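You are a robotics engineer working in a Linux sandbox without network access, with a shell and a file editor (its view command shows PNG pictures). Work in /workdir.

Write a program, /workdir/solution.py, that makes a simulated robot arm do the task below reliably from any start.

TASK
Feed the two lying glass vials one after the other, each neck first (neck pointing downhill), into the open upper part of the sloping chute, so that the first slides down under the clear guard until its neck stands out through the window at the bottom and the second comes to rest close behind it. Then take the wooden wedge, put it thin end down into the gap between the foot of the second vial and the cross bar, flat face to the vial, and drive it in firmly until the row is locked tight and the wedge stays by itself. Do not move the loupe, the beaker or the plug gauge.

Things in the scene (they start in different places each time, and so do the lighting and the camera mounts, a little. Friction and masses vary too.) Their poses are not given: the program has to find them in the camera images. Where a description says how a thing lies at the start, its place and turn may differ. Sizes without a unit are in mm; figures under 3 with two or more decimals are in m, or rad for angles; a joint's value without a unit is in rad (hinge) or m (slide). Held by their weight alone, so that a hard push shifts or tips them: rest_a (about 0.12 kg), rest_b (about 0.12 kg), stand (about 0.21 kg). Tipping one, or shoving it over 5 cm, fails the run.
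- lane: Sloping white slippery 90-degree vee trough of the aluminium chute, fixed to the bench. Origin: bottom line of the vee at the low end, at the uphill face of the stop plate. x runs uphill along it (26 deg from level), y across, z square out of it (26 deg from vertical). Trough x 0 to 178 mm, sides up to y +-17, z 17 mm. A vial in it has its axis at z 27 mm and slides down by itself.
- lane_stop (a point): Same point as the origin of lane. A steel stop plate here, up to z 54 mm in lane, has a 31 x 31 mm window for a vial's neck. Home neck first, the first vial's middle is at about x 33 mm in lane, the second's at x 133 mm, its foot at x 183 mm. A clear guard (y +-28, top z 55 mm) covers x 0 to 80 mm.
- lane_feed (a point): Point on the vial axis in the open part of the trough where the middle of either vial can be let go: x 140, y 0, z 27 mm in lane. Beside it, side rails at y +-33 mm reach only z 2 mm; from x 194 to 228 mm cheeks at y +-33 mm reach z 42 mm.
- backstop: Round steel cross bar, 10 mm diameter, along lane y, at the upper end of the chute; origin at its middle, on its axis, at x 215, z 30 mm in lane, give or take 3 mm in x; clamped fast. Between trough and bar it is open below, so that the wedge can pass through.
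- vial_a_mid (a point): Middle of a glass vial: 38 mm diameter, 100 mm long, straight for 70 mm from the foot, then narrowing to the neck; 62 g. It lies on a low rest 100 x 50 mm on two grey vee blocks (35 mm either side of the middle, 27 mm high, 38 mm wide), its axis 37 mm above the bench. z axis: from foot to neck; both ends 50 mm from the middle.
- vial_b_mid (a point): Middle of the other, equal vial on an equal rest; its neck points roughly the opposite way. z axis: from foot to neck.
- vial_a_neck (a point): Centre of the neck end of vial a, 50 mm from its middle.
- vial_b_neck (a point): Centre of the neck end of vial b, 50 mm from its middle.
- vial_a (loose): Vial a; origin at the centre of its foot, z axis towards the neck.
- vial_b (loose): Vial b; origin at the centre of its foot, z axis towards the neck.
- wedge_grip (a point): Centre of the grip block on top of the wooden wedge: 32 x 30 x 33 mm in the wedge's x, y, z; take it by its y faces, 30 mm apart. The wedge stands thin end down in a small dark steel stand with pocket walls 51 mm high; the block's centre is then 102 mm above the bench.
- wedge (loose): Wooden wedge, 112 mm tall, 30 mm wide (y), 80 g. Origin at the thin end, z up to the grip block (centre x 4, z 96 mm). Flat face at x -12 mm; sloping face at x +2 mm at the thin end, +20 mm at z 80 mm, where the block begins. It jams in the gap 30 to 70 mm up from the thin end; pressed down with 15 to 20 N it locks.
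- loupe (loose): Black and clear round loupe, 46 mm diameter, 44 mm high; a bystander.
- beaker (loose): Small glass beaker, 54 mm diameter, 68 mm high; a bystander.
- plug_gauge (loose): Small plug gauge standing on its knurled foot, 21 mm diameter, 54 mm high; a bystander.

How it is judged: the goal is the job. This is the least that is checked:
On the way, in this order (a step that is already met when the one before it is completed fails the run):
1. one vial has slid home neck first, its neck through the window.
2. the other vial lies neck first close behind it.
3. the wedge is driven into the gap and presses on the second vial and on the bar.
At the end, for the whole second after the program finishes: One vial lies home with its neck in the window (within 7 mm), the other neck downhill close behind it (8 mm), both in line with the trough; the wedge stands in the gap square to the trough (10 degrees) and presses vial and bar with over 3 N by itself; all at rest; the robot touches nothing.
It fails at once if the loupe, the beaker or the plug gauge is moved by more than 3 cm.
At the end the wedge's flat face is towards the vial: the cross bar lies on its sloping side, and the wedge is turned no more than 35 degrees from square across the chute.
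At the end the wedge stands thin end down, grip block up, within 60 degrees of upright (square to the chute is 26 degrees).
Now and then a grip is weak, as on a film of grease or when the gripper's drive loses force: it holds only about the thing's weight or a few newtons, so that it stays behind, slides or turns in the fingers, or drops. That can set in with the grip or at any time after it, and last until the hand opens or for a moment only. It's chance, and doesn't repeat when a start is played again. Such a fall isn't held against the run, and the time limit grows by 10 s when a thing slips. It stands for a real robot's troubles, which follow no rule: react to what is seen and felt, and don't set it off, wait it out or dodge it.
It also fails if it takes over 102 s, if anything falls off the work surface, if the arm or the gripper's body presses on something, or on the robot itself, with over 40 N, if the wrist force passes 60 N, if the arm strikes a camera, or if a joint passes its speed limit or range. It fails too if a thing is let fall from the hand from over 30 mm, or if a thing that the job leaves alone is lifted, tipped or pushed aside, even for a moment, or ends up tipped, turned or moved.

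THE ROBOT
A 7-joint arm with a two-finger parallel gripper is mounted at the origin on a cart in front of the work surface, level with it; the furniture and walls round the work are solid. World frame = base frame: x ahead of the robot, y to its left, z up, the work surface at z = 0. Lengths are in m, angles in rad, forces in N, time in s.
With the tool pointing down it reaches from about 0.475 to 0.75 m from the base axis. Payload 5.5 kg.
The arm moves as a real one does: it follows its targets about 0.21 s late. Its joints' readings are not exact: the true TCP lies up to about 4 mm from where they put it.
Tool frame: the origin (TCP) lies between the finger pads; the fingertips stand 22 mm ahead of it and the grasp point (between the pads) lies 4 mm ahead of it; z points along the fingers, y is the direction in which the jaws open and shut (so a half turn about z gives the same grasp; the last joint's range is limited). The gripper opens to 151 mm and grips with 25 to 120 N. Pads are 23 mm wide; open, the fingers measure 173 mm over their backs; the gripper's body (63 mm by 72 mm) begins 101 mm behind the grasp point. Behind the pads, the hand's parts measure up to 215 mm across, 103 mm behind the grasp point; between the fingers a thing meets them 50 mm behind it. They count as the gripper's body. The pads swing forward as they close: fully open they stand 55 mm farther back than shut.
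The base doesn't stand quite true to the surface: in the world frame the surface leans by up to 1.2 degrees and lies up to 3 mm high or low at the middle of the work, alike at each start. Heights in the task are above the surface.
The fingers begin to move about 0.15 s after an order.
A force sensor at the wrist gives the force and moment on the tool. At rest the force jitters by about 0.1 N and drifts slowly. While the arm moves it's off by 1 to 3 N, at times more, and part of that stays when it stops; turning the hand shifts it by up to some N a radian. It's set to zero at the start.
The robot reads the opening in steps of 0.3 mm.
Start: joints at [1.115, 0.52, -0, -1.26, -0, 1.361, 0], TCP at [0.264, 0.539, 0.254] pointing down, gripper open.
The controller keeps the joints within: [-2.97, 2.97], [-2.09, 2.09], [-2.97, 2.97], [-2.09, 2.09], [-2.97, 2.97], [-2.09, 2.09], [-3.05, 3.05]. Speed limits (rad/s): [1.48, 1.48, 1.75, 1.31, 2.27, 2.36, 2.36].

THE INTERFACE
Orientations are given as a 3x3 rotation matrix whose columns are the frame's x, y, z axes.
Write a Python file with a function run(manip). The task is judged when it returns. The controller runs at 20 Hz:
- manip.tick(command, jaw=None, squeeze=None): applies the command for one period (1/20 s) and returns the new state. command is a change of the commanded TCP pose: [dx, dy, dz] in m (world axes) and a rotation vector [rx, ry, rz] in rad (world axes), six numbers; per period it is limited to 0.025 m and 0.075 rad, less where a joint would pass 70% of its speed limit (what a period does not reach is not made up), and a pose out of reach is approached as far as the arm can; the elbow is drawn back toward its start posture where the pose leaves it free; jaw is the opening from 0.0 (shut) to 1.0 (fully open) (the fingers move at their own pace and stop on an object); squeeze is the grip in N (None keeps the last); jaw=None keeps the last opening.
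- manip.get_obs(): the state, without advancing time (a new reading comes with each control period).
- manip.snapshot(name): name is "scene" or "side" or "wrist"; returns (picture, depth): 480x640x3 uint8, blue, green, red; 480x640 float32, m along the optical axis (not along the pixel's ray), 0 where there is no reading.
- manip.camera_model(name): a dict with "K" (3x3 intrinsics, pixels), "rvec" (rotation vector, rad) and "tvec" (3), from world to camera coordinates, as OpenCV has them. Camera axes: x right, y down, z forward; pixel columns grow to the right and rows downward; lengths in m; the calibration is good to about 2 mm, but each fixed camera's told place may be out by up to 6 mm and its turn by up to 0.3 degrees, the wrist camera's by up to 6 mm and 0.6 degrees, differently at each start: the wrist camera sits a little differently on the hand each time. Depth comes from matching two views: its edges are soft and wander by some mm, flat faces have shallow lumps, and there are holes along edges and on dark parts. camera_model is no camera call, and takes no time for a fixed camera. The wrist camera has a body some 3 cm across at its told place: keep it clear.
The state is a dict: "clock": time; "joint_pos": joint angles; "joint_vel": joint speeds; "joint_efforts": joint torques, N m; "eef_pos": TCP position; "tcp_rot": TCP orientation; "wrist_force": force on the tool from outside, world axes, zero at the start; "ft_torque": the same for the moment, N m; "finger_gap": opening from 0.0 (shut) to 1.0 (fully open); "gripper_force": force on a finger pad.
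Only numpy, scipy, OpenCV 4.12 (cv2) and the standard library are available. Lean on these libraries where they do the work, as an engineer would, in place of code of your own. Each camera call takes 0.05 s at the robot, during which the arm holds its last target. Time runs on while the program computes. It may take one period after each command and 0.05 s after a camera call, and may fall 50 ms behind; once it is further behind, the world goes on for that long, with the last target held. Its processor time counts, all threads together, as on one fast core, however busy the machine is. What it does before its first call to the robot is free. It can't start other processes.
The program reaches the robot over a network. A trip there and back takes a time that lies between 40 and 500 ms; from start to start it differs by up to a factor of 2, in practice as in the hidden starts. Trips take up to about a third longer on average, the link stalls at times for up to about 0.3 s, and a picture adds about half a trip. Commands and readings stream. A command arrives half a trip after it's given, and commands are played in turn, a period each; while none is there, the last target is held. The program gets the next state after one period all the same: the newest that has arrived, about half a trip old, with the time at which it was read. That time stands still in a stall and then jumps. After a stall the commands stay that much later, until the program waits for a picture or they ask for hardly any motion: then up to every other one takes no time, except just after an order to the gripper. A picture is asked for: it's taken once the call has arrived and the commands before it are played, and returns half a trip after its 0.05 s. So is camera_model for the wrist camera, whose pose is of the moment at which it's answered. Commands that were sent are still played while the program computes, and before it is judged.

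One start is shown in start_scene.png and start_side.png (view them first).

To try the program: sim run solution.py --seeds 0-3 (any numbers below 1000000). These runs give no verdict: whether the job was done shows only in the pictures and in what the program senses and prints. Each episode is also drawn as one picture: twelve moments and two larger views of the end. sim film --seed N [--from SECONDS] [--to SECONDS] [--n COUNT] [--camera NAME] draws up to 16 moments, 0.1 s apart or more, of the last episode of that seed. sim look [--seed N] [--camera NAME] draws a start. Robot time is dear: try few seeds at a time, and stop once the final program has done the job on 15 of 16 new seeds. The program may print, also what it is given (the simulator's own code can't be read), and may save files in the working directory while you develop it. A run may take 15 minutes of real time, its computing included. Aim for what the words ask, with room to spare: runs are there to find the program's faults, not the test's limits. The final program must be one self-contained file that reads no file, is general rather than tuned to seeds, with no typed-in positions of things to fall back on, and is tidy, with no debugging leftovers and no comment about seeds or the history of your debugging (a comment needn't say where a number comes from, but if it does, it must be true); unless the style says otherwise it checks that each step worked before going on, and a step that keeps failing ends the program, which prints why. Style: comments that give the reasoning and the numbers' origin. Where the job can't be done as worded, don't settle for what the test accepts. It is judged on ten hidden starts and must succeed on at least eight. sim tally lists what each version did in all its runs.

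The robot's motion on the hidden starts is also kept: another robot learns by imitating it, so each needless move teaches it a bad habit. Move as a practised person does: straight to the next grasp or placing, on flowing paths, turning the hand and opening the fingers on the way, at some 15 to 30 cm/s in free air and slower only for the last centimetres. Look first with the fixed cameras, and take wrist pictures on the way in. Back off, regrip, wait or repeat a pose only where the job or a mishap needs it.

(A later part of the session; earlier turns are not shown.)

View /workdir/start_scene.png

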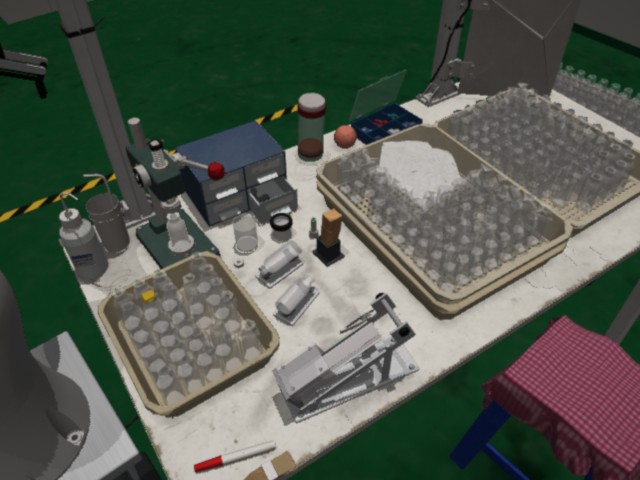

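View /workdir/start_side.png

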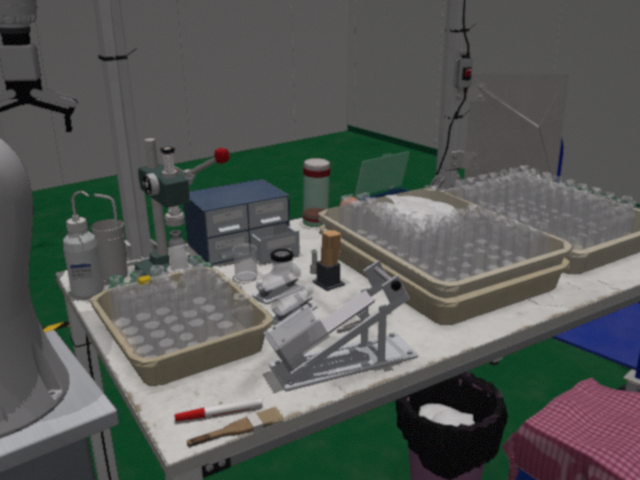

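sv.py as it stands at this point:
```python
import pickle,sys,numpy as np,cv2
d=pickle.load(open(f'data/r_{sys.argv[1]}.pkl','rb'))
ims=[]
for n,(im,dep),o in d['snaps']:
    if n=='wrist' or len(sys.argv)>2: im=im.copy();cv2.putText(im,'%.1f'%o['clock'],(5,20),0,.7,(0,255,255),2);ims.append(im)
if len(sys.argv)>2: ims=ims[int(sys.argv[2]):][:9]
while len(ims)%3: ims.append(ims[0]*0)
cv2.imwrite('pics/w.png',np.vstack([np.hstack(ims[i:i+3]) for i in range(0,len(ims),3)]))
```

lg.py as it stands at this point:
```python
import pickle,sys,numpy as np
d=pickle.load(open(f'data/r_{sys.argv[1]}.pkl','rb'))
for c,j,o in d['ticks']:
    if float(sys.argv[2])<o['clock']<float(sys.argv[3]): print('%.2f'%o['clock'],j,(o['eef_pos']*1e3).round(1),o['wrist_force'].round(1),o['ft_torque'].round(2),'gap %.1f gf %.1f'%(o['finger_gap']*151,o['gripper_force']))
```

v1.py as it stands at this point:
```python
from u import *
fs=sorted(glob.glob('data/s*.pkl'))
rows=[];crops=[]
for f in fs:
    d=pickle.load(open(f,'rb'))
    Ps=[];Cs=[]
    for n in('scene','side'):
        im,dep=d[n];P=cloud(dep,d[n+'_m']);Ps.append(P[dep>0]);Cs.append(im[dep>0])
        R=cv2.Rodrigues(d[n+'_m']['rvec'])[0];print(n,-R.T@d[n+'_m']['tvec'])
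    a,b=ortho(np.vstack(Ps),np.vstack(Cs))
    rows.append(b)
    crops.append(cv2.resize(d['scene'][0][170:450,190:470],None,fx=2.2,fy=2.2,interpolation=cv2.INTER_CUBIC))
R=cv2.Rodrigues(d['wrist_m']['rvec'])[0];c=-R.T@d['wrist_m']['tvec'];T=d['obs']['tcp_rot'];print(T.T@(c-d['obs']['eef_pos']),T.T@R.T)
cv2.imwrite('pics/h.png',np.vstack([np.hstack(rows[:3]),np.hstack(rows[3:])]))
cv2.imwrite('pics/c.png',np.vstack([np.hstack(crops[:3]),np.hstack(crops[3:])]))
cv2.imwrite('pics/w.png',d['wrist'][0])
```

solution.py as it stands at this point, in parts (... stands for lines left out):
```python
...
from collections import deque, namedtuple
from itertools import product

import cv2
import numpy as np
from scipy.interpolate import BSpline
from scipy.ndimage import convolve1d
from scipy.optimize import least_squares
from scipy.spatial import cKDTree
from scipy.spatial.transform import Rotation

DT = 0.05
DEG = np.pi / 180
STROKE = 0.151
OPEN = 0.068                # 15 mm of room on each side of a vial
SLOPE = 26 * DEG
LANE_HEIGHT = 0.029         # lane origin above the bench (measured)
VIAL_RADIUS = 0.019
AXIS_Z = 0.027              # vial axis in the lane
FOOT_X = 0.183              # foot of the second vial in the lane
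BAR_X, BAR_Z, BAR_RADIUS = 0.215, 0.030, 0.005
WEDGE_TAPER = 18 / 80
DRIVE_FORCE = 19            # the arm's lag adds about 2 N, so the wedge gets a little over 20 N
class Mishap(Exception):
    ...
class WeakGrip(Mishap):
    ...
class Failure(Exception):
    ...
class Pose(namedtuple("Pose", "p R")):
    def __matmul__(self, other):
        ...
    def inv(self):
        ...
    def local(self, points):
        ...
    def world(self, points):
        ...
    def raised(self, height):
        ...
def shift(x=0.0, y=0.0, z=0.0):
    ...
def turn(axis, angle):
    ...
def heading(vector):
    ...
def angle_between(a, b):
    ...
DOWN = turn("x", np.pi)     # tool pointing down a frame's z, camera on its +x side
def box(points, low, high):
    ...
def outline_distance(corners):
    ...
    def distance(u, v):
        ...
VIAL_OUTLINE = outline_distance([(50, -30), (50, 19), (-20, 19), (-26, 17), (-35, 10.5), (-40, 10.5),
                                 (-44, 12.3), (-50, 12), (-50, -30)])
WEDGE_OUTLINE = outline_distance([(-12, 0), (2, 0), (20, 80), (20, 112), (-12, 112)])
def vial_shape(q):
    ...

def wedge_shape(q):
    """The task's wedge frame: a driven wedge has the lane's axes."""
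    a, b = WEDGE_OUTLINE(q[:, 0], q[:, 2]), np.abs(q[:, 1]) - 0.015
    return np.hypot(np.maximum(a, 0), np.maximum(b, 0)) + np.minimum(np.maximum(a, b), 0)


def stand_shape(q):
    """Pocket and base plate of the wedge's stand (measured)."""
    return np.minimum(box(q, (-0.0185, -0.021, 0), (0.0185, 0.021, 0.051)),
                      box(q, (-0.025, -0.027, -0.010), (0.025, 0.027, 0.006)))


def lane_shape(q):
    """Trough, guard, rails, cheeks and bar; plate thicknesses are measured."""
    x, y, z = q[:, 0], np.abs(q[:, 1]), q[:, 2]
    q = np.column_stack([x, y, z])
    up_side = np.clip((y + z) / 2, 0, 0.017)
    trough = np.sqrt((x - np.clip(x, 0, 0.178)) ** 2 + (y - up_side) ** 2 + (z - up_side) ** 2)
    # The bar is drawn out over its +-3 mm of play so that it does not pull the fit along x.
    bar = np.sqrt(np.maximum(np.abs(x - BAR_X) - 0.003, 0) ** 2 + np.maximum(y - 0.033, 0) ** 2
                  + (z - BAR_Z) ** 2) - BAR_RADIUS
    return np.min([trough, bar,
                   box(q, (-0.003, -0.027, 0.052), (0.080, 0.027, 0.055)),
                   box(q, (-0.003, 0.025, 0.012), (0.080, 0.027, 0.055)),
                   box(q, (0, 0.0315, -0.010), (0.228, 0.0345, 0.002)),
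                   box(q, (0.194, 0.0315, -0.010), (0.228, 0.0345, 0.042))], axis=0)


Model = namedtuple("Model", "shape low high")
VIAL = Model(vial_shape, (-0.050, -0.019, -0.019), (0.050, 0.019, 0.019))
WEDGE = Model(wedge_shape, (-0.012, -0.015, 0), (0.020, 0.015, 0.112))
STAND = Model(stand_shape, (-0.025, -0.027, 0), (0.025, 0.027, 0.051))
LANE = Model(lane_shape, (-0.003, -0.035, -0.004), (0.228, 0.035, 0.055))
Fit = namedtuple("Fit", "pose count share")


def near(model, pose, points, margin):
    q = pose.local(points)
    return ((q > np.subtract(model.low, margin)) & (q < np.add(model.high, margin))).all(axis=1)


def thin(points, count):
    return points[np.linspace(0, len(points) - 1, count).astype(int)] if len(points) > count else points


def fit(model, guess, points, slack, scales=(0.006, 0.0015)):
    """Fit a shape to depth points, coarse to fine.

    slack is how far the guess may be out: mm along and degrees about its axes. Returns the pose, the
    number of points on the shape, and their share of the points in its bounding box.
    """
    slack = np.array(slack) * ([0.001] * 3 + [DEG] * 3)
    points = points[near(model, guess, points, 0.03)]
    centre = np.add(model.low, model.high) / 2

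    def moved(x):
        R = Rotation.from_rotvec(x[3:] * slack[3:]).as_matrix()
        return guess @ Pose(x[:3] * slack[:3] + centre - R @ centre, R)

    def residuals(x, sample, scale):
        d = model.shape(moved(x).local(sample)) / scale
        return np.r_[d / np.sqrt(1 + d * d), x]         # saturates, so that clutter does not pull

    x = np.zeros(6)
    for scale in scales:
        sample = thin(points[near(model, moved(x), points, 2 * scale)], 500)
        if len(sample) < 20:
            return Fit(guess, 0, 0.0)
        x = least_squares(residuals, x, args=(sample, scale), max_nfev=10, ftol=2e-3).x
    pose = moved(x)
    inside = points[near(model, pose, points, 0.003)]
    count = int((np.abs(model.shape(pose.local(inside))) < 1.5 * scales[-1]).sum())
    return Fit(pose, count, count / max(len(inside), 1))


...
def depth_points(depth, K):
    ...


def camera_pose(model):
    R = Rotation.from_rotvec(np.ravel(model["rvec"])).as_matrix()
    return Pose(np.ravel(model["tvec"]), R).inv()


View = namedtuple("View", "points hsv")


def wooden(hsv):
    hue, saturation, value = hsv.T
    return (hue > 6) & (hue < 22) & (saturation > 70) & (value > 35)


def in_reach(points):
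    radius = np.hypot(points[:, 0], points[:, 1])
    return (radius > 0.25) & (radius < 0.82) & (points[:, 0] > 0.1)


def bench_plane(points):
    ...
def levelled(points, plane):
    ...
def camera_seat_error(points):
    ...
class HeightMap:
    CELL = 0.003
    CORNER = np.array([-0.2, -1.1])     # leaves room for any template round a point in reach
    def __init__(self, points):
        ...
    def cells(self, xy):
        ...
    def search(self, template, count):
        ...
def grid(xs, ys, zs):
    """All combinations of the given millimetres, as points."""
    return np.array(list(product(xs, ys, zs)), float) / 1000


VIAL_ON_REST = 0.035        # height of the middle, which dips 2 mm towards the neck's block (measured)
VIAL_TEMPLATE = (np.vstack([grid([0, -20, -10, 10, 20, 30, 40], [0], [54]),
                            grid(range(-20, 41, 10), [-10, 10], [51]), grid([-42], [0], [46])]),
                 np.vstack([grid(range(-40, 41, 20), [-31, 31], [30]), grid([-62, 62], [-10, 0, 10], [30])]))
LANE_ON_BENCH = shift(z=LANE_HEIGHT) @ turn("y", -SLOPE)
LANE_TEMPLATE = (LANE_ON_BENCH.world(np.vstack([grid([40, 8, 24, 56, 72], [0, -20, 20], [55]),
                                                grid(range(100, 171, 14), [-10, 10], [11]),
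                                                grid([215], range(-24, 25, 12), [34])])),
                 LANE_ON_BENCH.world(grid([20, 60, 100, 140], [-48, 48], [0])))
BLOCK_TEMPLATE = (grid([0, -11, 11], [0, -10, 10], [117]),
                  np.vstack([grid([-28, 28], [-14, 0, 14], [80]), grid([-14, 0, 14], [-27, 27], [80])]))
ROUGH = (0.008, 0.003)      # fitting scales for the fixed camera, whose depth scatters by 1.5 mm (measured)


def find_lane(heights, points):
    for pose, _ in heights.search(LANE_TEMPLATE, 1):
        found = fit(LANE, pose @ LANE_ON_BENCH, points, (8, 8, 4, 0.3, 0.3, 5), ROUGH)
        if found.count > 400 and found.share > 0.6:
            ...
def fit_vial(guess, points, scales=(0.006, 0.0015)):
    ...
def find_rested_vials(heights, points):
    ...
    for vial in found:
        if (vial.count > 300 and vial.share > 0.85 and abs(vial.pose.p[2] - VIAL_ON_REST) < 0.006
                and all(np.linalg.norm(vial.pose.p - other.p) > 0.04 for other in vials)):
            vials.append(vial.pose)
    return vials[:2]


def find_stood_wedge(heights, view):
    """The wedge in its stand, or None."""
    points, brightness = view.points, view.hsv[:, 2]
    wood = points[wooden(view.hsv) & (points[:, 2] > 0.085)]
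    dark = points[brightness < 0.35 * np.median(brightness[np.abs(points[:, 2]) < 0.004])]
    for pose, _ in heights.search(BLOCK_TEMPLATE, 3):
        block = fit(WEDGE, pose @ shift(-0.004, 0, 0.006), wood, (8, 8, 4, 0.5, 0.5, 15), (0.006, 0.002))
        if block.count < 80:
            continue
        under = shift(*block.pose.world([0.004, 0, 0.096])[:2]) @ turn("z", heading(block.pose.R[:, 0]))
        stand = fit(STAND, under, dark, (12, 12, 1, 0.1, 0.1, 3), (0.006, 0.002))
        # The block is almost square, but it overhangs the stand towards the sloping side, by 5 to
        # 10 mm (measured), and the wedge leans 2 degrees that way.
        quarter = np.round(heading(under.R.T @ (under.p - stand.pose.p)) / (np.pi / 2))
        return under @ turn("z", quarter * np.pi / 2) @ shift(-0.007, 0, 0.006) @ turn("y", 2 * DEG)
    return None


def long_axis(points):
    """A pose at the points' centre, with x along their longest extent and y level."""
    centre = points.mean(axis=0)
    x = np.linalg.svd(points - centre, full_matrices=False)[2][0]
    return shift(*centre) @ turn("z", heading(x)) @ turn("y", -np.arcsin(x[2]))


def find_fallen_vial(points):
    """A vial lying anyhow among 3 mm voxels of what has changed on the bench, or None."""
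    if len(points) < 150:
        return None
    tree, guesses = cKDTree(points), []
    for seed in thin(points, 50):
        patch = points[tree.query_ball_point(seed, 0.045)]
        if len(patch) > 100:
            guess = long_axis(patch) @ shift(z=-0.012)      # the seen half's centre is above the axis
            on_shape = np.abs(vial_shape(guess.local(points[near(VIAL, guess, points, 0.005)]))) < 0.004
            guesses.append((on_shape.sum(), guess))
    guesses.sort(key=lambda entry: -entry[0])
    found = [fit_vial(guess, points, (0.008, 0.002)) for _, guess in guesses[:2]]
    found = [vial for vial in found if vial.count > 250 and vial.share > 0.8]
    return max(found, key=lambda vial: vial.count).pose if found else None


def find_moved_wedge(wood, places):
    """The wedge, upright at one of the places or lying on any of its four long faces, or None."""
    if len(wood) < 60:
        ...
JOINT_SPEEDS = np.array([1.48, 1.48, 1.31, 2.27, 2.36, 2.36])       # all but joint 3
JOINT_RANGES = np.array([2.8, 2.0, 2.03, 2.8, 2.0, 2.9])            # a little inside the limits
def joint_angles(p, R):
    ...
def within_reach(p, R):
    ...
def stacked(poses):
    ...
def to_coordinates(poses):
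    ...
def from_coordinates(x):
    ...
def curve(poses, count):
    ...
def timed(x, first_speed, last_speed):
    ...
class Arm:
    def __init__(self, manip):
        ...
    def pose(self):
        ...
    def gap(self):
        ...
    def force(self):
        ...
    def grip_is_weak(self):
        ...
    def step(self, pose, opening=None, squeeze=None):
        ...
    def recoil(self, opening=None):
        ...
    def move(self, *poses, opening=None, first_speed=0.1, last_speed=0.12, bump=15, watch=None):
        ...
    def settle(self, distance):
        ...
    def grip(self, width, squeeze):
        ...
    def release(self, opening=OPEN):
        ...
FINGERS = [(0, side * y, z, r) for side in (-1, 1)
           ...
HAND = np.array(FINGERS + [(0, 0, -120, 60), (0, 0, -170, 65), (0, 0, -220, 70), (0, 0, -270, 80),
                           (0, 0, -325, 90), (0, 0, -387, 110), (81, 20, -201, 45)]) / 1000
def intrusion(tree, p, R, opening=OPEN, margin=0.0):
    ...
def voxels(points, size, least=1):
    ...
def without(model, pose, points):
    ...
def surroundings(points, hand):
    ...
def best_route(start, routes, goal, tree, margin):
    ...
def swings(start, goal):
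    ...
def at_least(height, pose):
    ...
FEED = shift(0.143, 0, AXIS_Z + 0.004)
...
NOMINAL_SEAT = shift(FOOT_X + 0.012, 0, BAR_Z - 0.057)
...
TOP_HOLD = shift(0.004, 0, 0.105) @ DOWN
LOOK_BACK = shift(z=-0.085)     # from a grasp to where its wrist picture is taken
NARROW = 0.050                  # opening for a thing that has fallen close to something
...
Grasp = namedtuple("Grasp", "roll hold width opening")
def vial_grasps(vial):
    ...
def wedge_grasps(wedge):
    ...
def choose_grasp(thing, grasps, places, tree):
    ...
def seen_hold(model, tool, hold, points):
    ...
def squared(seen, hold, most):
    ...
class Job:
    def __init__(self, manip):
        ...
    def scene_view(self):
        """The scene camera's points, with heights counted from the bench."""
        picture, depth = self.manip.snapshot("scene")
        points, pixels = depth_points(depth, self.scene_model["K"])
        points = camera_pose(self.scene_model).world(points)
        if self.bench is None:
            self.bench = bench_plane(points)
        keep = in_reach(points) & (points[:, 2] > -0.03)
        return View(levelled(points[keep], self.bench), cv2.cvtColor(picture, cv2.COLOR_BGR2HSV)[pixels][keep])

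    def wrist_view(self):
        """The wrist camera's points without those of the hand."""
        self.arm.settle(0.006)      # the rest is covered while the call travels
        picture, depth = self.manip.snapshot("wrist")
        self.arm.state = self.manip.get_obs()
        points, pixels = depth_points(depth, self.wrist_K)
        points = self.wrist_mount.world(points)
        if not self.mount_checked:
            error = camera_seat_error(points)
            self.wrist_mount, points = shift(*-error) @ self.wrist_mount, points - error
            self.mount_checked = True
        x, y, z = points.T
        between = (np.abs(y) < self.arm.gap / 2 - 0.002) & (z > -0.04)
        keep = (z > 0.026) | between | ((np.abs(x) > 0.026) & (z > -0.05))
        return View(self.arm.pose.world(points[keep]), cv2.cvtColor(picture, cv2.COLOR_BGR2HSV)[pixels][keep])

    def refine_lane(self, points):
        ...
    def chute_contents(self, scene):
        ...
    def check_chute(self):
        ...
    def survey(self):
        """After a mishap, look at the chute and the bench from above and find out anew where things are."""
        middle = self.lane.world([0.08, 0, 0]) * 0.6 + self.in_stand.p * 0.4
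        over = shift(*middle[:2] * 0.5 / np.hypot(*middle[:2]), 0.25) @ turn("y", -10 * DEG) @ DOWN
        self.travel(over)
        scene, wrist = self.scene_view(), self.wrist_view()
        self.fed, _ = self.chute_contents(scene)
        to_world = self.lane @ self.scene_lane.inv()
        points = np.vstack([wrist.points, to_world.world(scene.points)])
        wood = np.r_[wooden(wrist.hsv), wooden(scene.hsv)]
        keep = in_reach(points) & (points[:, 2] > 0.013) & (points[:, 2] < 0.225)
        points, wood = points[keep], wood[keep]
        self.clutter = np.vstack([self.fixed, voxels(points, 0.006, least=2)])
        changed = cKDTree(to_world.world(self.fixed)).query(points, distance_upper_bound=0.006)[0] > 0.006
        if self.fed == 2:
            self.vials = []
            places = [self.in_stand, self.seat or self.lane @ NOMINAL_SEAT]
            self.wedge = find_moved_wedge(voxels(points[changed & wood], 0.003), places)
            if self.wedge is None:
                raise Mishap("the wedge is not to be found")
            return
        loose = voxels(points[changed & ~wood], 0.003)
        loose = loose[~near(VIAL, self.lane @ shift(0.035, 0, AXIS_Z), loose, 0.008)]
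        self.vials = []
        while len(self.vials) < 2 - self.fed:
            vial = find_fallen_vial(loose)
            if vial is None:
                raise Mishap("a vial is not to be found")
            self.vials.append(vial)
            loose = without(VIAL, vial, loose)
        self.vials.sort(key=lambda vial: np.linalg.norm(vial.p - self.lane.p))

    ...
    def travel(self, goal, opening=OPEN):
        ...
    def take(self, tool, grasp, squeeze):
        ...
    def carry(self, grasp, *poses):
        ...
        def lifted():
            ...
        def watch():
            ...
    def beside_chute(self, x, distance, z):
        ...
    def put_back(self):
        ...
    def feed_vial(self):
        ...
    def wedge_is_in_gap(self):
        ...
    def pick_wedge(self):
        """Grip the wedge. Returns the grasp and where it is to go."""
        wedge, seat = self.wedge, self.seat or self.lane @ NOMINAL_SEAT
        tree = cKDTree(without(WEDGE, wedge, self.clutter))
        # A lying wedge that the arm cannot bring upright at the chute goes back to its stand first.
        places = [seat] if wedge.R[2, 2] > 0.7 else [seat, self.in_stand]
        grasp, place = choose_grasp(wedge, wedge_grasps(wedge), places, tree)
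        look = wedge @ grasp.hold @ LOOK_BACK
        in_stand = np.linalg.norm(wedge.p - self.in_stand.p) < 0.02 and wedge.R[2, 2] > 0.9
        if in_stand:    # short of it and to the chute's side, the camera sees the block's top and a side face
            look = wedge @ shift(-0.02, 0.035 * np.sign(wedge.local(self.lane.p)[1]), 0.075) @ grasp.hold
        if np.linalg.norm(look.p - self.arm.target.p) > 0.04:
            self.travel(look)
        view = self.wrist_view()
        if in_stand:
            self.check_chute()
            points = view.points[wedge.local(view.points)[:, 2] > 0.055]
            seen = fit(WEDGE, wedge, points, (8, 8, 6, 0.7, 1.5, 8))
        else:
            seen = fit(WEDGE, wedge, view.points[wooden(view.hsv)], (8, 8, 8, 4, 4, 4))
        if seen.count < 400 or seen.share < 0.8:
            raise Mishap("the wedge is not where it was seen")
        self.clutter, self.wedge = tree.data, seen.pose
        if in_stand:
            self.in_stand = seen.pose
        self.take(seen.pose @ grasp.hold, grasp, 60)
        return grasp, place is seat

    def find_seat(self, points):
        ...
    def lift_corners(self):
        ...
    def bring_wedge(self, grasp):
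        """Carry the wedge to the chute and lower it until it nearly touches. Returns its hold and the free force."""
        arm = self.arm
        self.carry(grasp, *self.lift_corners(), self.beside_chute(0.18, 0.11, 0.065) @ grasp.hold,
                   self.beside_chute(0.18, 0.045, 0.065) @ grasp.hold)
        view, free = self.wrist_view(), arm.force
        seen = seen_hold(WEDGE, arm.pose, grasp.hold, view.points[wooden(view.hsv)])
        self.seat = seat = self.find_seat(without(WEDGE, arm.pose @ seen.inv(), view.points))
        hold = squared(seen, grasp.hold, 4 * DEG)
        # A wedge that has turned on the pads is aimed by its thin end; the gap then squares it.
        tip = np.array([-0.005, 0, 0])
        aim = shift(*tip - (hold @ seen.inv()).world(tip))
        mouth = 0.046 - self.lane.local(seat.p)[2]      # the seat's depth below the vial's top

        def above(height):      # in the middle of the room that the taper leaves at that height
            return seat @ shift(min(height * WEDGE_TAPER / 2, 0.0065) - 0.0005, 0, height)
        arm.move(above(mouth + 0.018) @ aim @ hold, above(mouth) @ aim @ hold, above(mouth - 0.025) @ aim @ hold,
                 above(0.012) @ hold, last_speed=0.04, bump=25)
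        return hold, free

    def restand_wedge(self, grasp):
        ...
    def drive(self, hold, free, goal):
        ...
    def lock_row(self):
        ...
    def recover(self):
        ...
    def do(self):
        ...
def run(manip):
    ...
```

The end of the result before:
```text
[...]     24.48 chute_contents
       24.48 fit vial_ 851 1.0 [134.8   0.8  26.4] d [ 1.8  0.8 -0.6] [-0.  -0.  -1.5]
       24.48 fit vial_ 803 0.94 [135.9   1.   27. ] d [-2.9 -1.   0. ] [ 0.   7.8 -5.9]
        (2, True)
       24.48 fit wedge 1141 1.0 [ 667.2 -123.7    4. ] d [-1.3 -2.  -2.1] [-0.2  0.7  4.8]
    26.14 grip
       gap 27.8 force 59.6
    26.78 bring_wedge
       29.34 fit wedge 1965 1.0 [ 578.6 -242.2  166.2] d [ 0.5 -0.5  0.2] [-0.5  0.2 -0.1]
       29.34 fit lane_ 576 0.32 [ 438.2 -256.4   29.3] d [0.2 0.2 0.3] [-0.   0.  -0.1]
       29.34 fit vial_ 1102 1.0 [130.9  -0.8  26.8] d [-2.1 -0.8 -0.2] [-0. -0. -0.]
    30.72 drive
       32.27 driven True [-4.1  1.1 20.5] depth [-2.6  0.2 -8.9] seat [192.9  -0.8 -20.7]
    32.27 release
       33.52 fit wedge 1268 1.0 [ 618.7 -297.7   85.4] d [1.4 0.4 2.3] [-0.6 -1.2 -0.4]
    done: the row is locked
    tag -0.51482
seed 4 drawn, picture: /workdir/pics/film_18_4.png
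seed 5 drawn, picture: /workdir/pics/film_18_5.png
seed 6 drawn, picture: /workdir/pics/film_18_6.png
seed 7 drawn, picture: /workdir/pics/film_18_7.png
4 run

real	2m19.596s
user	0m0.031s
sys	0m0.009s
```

```bash
cd /workdir; python3 sv.py -0.52067; sim film --seed 6 --from 23 --to 29 --n 12 --camera wrist; sim look --seed 6 --camera scene
```

View /workdir/pics/w.png

View /workdir/pics/film_18_6.png

```text
picture: /workdir/pics/part_1_6.png
picture: /workdir/pics/look_1.png
```

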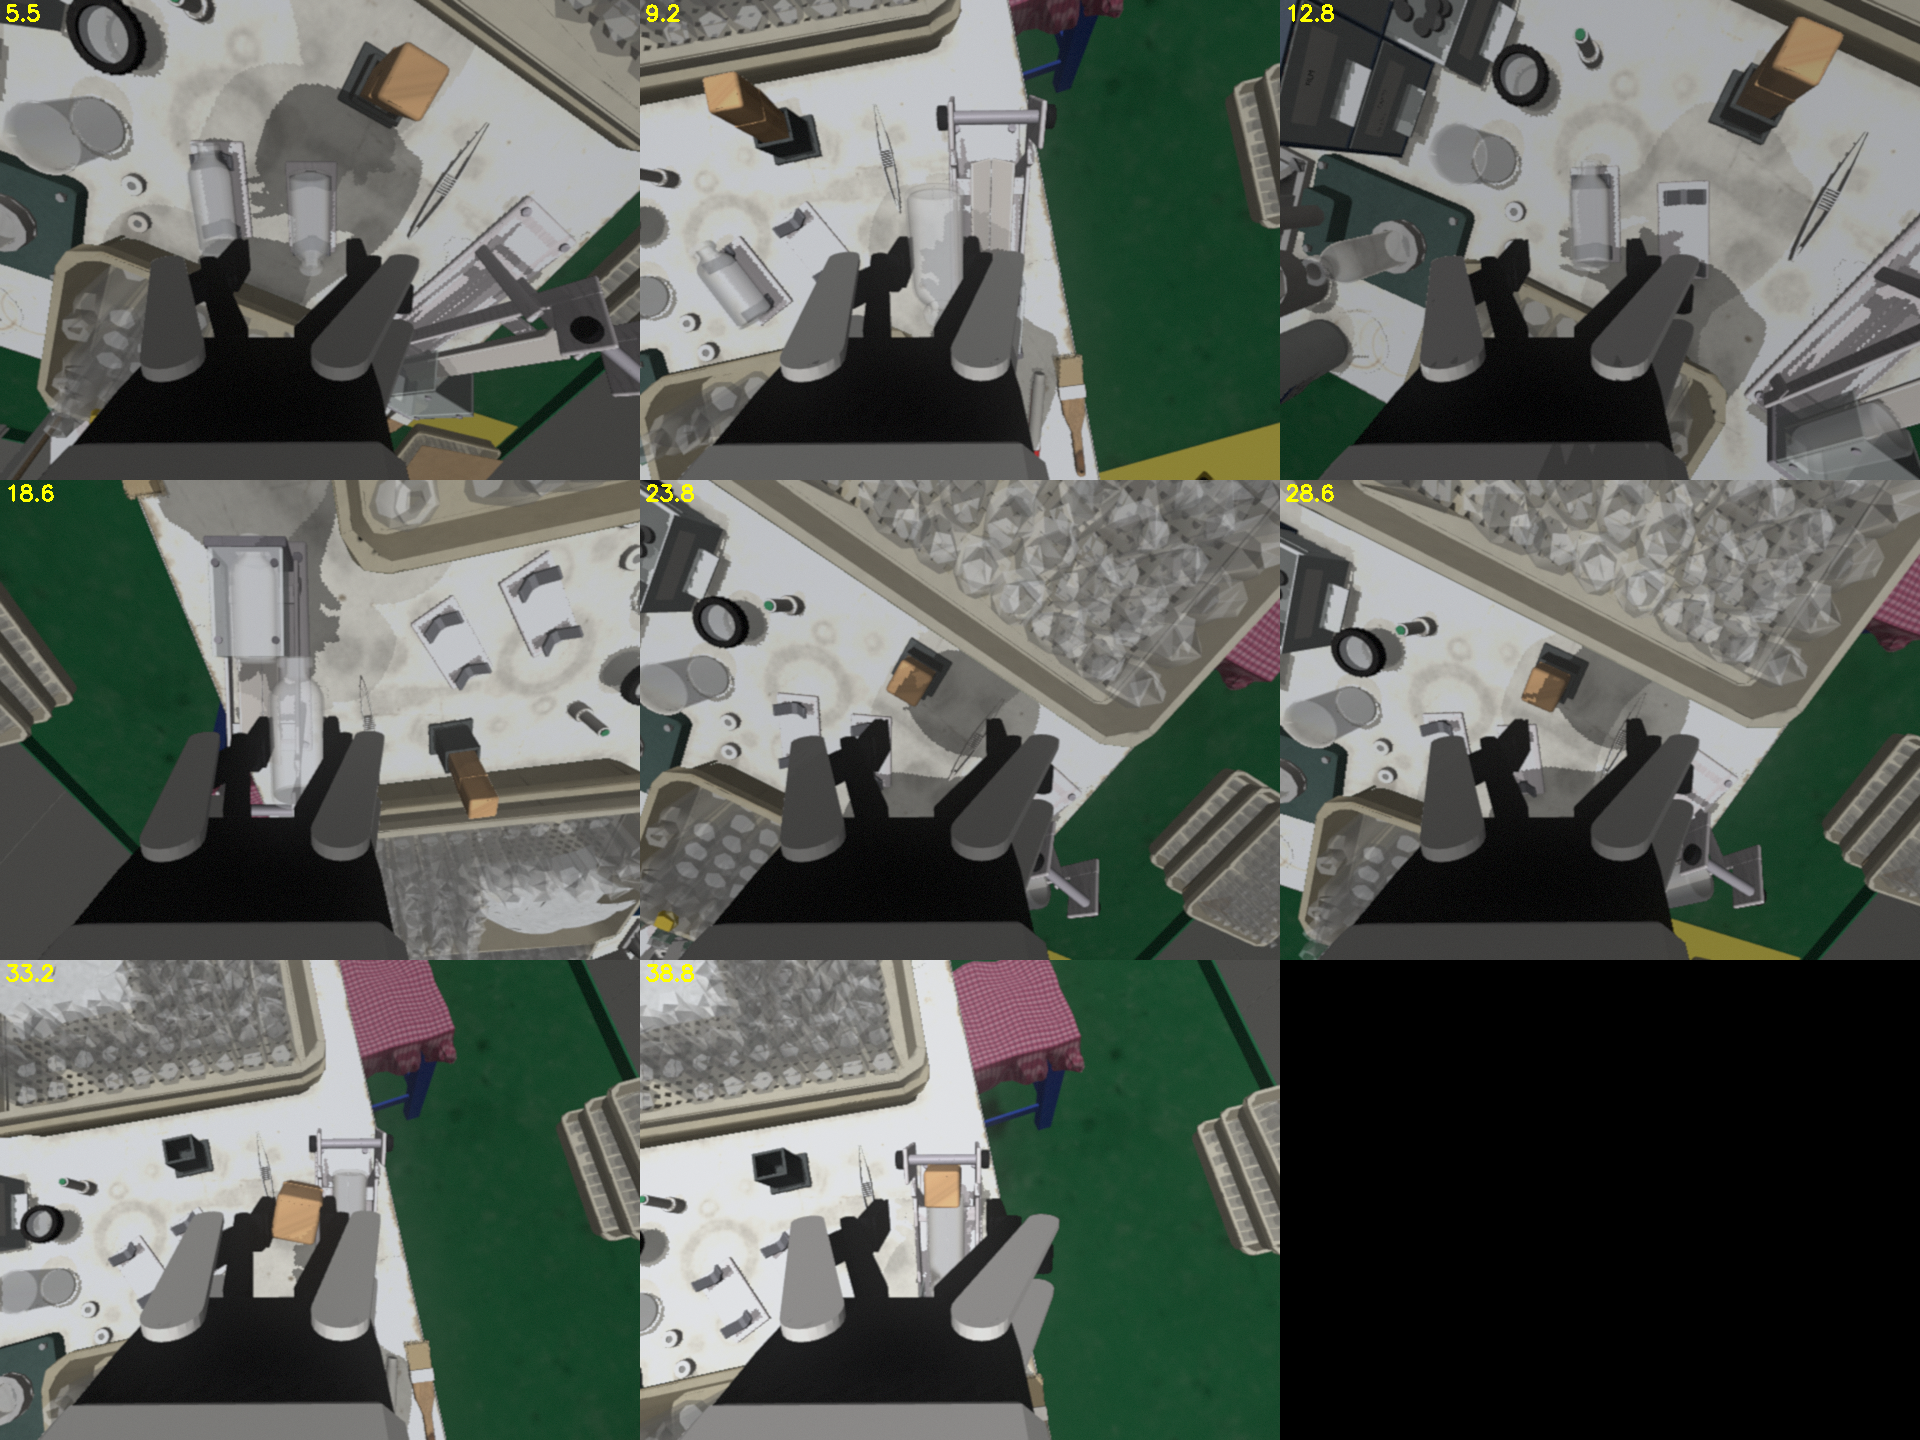

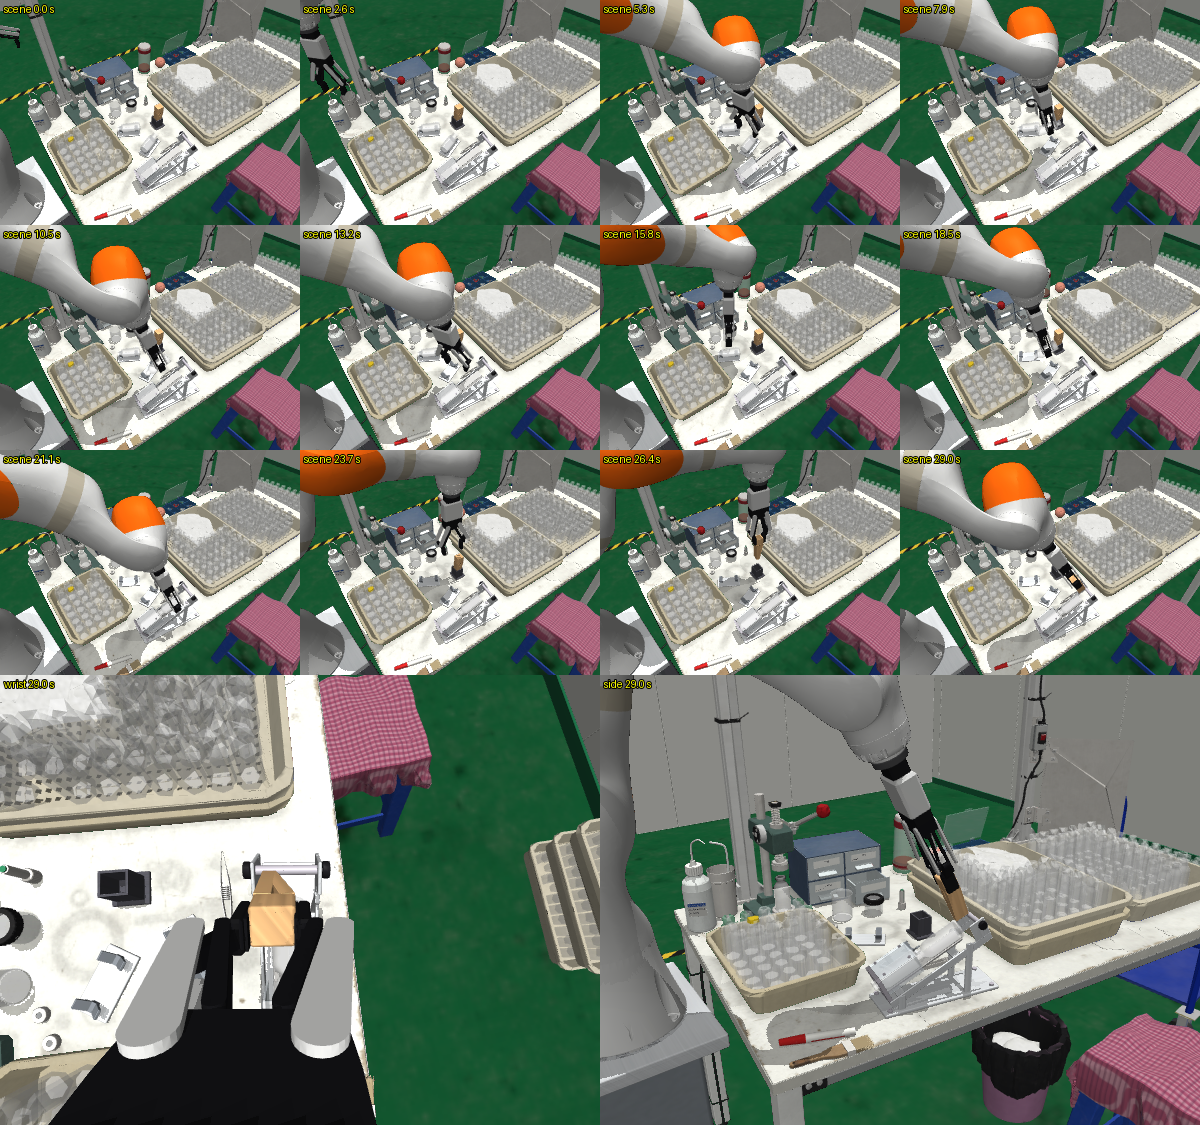

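```bash
cd /workdir; python3 - <<'E'
s=open('solution.py').read()
# views carry the wood mask and the camera
s=s.replace('''View = namedtuple("View", "points hsv")


def wooden(hsv):
    hue, saturation, value = hsv.T
    return (hue > 6) & (hue < 22) & (saturation > 70) & (value > 35)
''','''# World points, which of them are wood-coloured, the same for every pixel, and the camera's pose.
View = namedtuple("View", "points wood wood_mask camera")


def wooden(picture):
    hue, saturation, value = cv2.split(cv2.cvtColor(picture, cv2.COLOR_BGR2HSV))
    return (hue > 6) & (hue < 22) & (saturation > 70) & (value > 25)
''')
s=s.replace("view.points[wooden(view.hsv)]","view.points[view.wood]").replace("np.r_[wooden(wrist.hsv), wooden(scene.hsv)]","np.r_[wrist.wood, scene.wood]")
s=s.replace('''        points = camera_pose(self.scene_model).world(points)
''','''        camera, wood = camera_pose(self.scene_model), wooden(picture)
        points = camera.world(points)
''').replace("cv2.cvtColor(picture, cv2.COLOR_BGR2HSV)[pixels][keep])\n\n    def wrist_view","wood[pixels][keep], wood, camera)\n\n    def wrist_view")
s=s.replace("        return View(self.arm.pose.world(points[keep]), cv2.cvtColor(picture, cv2.COLOR_BGR2HSV)[pixels][keep])",
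"        tool, wood = self.arm.pose, wooden(picture)\n        return View(tool.world(points[keep]), wood[pixels][keep], wood, tool @ self.wrist_mount)")
a=s.index('def stand_shape');b=s.index('def lane_shape');s=s[:a]+s[b:]
s=s.replace('STAND = Model(stand_shape, (-0.025, -0.027, 0), (0.025, 0.027, 0.051))\n','')
s=s.replace('"pose count share")','"pose count share cost")').replace("Fit(guess, 0, 0.0)","Fit(guess, 0, 0.0, np.inf)")
s=s.replace("def fit(model, guess, points, slack, scales=(0.006, 0.0015)):","def fit(model, guess, points, slack, scales=(0.006, 0.0015), outline=None):")
s=s.replace('''    slack is how far the guess may be out: mm along and degrees about its axes. Returns the pose, the
    number of points on the shape, and their share of the points in its bounding box.''','''    slack is how far the guess may be out: mm along and degrees about its axes. outline, if given, adds
    further distances for a pose. Returns the pose, the number of points on the shape, their share of
    the points in its bounding box, and the misfit that remains.''')
s=s.replace('''        d = model.shape(moved(x).local(sample)) / scale
''','''        pose = moved(x)
        d = np.r_[model.shape(pose.local(sample)), outline(pose) if outline else []] / scale
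''')
s=s.replace('''        x = least_squares(residuals, x, args=(sample, scale), max_nfev=10, ftol=2e-3).x
''','''        result = least_squares(residuals, x, args=(sample, scale), max_nfev=10, ftol=2e-3)
        x = result.x
''').replace("count / max(len(inside), 1))","count / max(len(inside), 1), result.cost)")
a=s.index('def find_stood_wedge');b=s.index('def long_axis')
s=s[:a]+'''def find_stood_wedge(heights, view):
    """The wedge in its stand, or None. From this far its block looks square, so its turn is left for later."""
    for pose, _ in heights.search(BLOCK_TEMPLATE, 3):
        if near(WEDGE, pose @ UNDER_BLOCK, view.points[view.wood], 0.005).sum() > 100:
            return shift(*pose.p) @ turn("z", heading(pose.p)) @ UNDER_BLOCK
    return None


def fit_stood_wedge(rough, view, K):
    """The wedge in its stand from an oblique wrist picture, with the next best turn for comparison.

    Only the last 7 mm of taper above the pocket tell the four turns apart, and they may face away from
    the camera. So the outline in the colour picture, which is sharp, is fitted along with the depth.
    """
    points = view.points[view.wood & near(WEDGE, rough, view.points, 0.025)]
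    points = points[rough.local(points)[:, 2] > 0.05]
    if len(points) < 400:
        raise Mishap("the wedge is not where it was seen")
    top = points[points[:, 2] > np.percentile(points[:, 2], 90) - 0.004]
    (x, y), _, degrees = cv2.minAreaRect(top[:, :2].astype(np.float32))
    centre = np.array([x, y, np.median(top[:, 2])])

    seen_at = K @ view.camera.local(centre)
    pixel = tuple(seen_at[:2] / seen_at[2])
    mask = cv2.morphologyEx(view.wood_mask.astype(np.uint8), cv2.MORPH_OPEN, np.ones((3, 3), np.uint8))
    contours, _ = cv2.findContours(mask, cv2.RETR_LIST, cv2.CHAIN_APPROX_NONE)
    contour = max(contours, key=lambda contour: cv2.pointPolygonTest(contour, pixel, True))
    rays = (contour[:, 0] - K[:2, 2]) / K[0, 0]

    def outline(pose):
        corners = view.camera.local(pose.world(WEDGE_ABOVE_POCKET))
        sides = ConvexHull(corners[:, :2] / corners[:, 2:]).equations
        return (rays @ sides[:, :2].T + sides[:, 2]).max(axis=1) * seen_at[2]

    fits = [fit(WEDGE, shift(*centre) @ turn("z", (degrees + 90 * quarter) * DEG) @ turn("y", 2 * DEG)
                @ shift(-0.004, 0, -0.112), points, (3, 3, 2, 1, 1, 6), (0.002,), outline) for quarter in range(4)]
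    return sorted(fits, key=lambda found: found.cost)


'''+s[b:]
s=s.replace('''ROUGH = (0.008''','''UNDER_BLOCK = shift(-0.004, 0, 0.006)       # the wedge's frame from the spot on the bench below its block
# Corners of the part that shows; its edges are bevelled, so they are drawn in by 1 mm.
WEDGE_ABOVE_POCKET = np.vstack([grid([x], [-14, 14], [z])
                                for x, z in ((-11, 42), (10.5, 42), (19, 80), (19, 111), (-11, 111))])
ROUGH = (0.008''')
s=s.replace("import cKDTree","import ConvexHull, cKDTree")
open('solution.py','w').write(s)
open('cap3.py','w').write(s+'''
import pickle
def run(manip):
    j=Job(manip);out=[]
    for dist,h in ((.09,.075),(.12,.075)):
        u=j.lane.world(FEED.p)-j.wedge.p;u[2]=0;u/=np.linalg.norm(u)
        t=j.wedge@TOP_HOLD
        j.travel(Pose(t.p+u*dist+[0,0,h],t.R));v=j.wrist_view();out.append(tuple(v[:3])+(tuple(v.camera),))
    pickle.dump((tuple(j.wedge),j.wrist_K,out),open('/workdir/data/w_%.5f.pkl'%j.scene_model['tvec'][0],'wb'))
    print(j.scene_model['tvec'][0])
''')
E
sim run cap3.py --seeds 4-11 | grep -v drawn
cat > t5.py <<'E'
from solution import *
import pickle,glob,time
ims=[]
for f in sorted(glob.glob('data/w_*.pkl')):
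    w,K,out=pickle.load(open(f,'rb'));w=Pose(*w)
    for v in out:
        v=View(*v[:3],Pose(*v[3]));t=time.process_time();r=fit_stood_wedge(w,v,K)
        print(f,[(round(heading(x.pose.R[:,0])/DEG),round(x.cost)) for x in r],(r[0].pose.p*1e3).round(1),Rotation.from_matrix(r[0].pose.R).as_euler('ZYX',degrees=True).round(1),r[0].count,round(r[0].share,2),'%.2f'%(time.process_time()-t))
        im=cv2.cvtColor(v.wood_mask.astype(np.uint8)*160,cv2.COLOR_GRAY2BGR);c=v.camera.local(r[0].pose.world(WEDGE_ABOVE_POCKET))@K.T;c=c[:,:2]/c[:,2:]
        x,y=c.mean(0).astype(int)-50;im=cv2.resize(im[y:y+100,x:x+100],None,fx=4,fy=4,interpolation=0)
        cv2.polylines(im,[cv2.convexHull(((c-[x,y]+.5)*4).astype(np.int32))],True,(0,0,255));ims.append(im)
cv2.imwrite('pics/h.png',np.vstack([np.hstack(ims[i:i+4]) for i in range(0,len(ims),4)]))
E
OMP_NUM_THREADS=1 python3 t5.py
```

View /workdir/pics/h.png

```text
seed 4: ran (7.35 s, 0.33 s of it while the program computed)
  peaks (forces smoothed over 0.04 s; joint_speed as a share of its limit): {'wrist_N': 2.79, 'joint_speed': 0.52}
  printed:
    -0.5206738756058218
seed 5: ran (7.02 s, 0.2 s of it while the program computed)
  peaks (forces smoothed over 0.04 s; joint_speed as a share of its limit): {'wrist_N': 1.99, 'joint_speed': 0.54}
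  printed:
    -0.5121290601663581
seed 6: ran (7.49 s, 0.28 s of it while the program computed)
  peaks (forces smoothed over 0.04 s; joint_speed as a share of its limit): {'wrist_N': 2.25, 'joint_speed': 0.45}
  printed:
    -0.5116610273628363
seed 7: ran (7.34 s, 0.17 s of it while the program computed)
  peaks (forces smoothed over 0.04 s; joint_speed as a share of its limit): {'wrist_N': 2.78, 'joint_speed': 0.6}
  printed:
    -0.5148248152214591
seed 8: ran (7.23 s, 0.17 s of it while the program computed)
  peaks (forces smoothed over 0.04 s; joint_speed as a share of its limit): {'wrist_N': 2.84, 'joint_speed': 0.45}
  printed:
    -0.5254523237708969
seed 9: ran (7.39 s, 0.33 s of it while the program computed)
  peaks (forces smoothed over 0.04 s; joint_speed as a share of its limit): {'wrist_N': 2.02, 'joint_speed': 0.42}
  printed:
    -0.5045196382908591
seed 10: ran (7.41 s, 0.12 s of it while the program computed)
  peaks (forces smoothed over 0.04 s; joint_speed as a share of its limit): {'wrist_N': 2.44, 'joint_speed': 0.42}
  printed:
    -0.5220220414659194
seed 11: ran (7.33 s, 0.22 s of it while the program computed)
  peaks (forces smoothed over 0.04 s; joint_speed as a share of its limit): {'wrist_N': 2.85, 'joint_speed': 0.51}
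  printed:
    -0.502888167362325
8 run
data/w_-0.50289.pkl [(21, 34), (112, 54), (-159, 56), (-67, 68)] [ 677.6 -114.7    4.9] [20.6  3.5 -1.2] 1429 1.0 0.12
data/w_-0.50289.pkl [(22, 37), (112, 55), (-158, 62), (-68, 72)] [ 676.6 -115.4    4.6] [21.8  3.4 -1.2] 1733 1.0 0.10
data/w_-0.50452.pkl [(21, 43), (-159, 49), (114, 54), (-65, 57)] [675.3 -25.1   3.3] [21.4  2.  -0.6] 1320 1.0 0.10
data/w_-0.50452.pkl [(19, 47), (-160, 48), (111, 52), (-69, 65)] [674.6 -25.3   4. ] [19.5  1.8 -0.8] 1604 1.0 0.11
data/w_-0.51166.pkl [(-7, 27), (82, 39), (173, 46), (-97, 59)] [661.9 -61.8   4.2] [-6.6  2.5 -0.5] 1524 1.0 0.10
data/w_-0.51166.pkl [(-7, 25), (82, 45), (173, 47), (-99, 77)] [660.8 -62.3   4.3] [-6.7  2.7 -0.5] 1868 1.0 0.11
data/w_-0.51213.pkl [(-2, 23), (178, 40), (87, 41), (-94, 61)] [674.7 -97.6   4.7] [-1.6  2.7 -0.3] 1541 1.0 0.10
data/w_-0.51213.pkl [(-3, 26), (177, 46), (87, 52), (-92, 82)] [673.6 -98.3   5.1] [-2.8  2.7 -0.4] 1855 1.0 0.11
data/w_-0.51482.pkl [(-6, 27), (174, 44), (81, 44), (-99, 66)] [ 666.3 -127.1    3.6] [-6.4  2.8 -1. ] 1582 1.0 0.10
data/w_-0.51482.pkl [(-7, 25), (173, 46), (84, 52), (-96, 82)] [ 665.  -126.6    3.3] [-6.6  2.8 -0.9] 1960 1.0 0.10
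data/w_-0.52067.pkl [(-5, 25), (174, 41), (84, 49), (-93, 70)] [680.3 -98.8   4.3] [-5.1  2.5 -0.4] 1467 1.0 0.10
data/w_-0.52067.pkl [(-5, 26), (175, 46), (85, 50), (-95, 78)] [678.7 -99.5   4.4] [-4.6  2.6 -0.5] 1824 0.99 0.10
data/w_-0.52202.pkl [(-21, 31), (69, 53), (159, 57), (-111, 67)] [652.1  12.6   3.7] [-20.7   2.6  -0.8] 1258 1.0 0.11
data/w_-0.52202.pkl [(-21, 31), (70, 55), (159, 59), (-109, 75)] [651.9  13.1   4.3] [-21.1   2.4  -0.3] 1686 1.0 0.10
data/w_-0.52545.pkl [(-15, 30), (74, 42), (165, 51), (-106, 62)] [674.8 -45.7   4.7] [-15.3   2.4  -1.4] 1413 1.0 0.11
data/w_-0.52545.pkl [(-15, 30), (74, 44), (165, 52), (-105, 76)] [673.3 -46.7   4.4] [-15.3   2.5  -1.1] 1888 1.0 0.12
```

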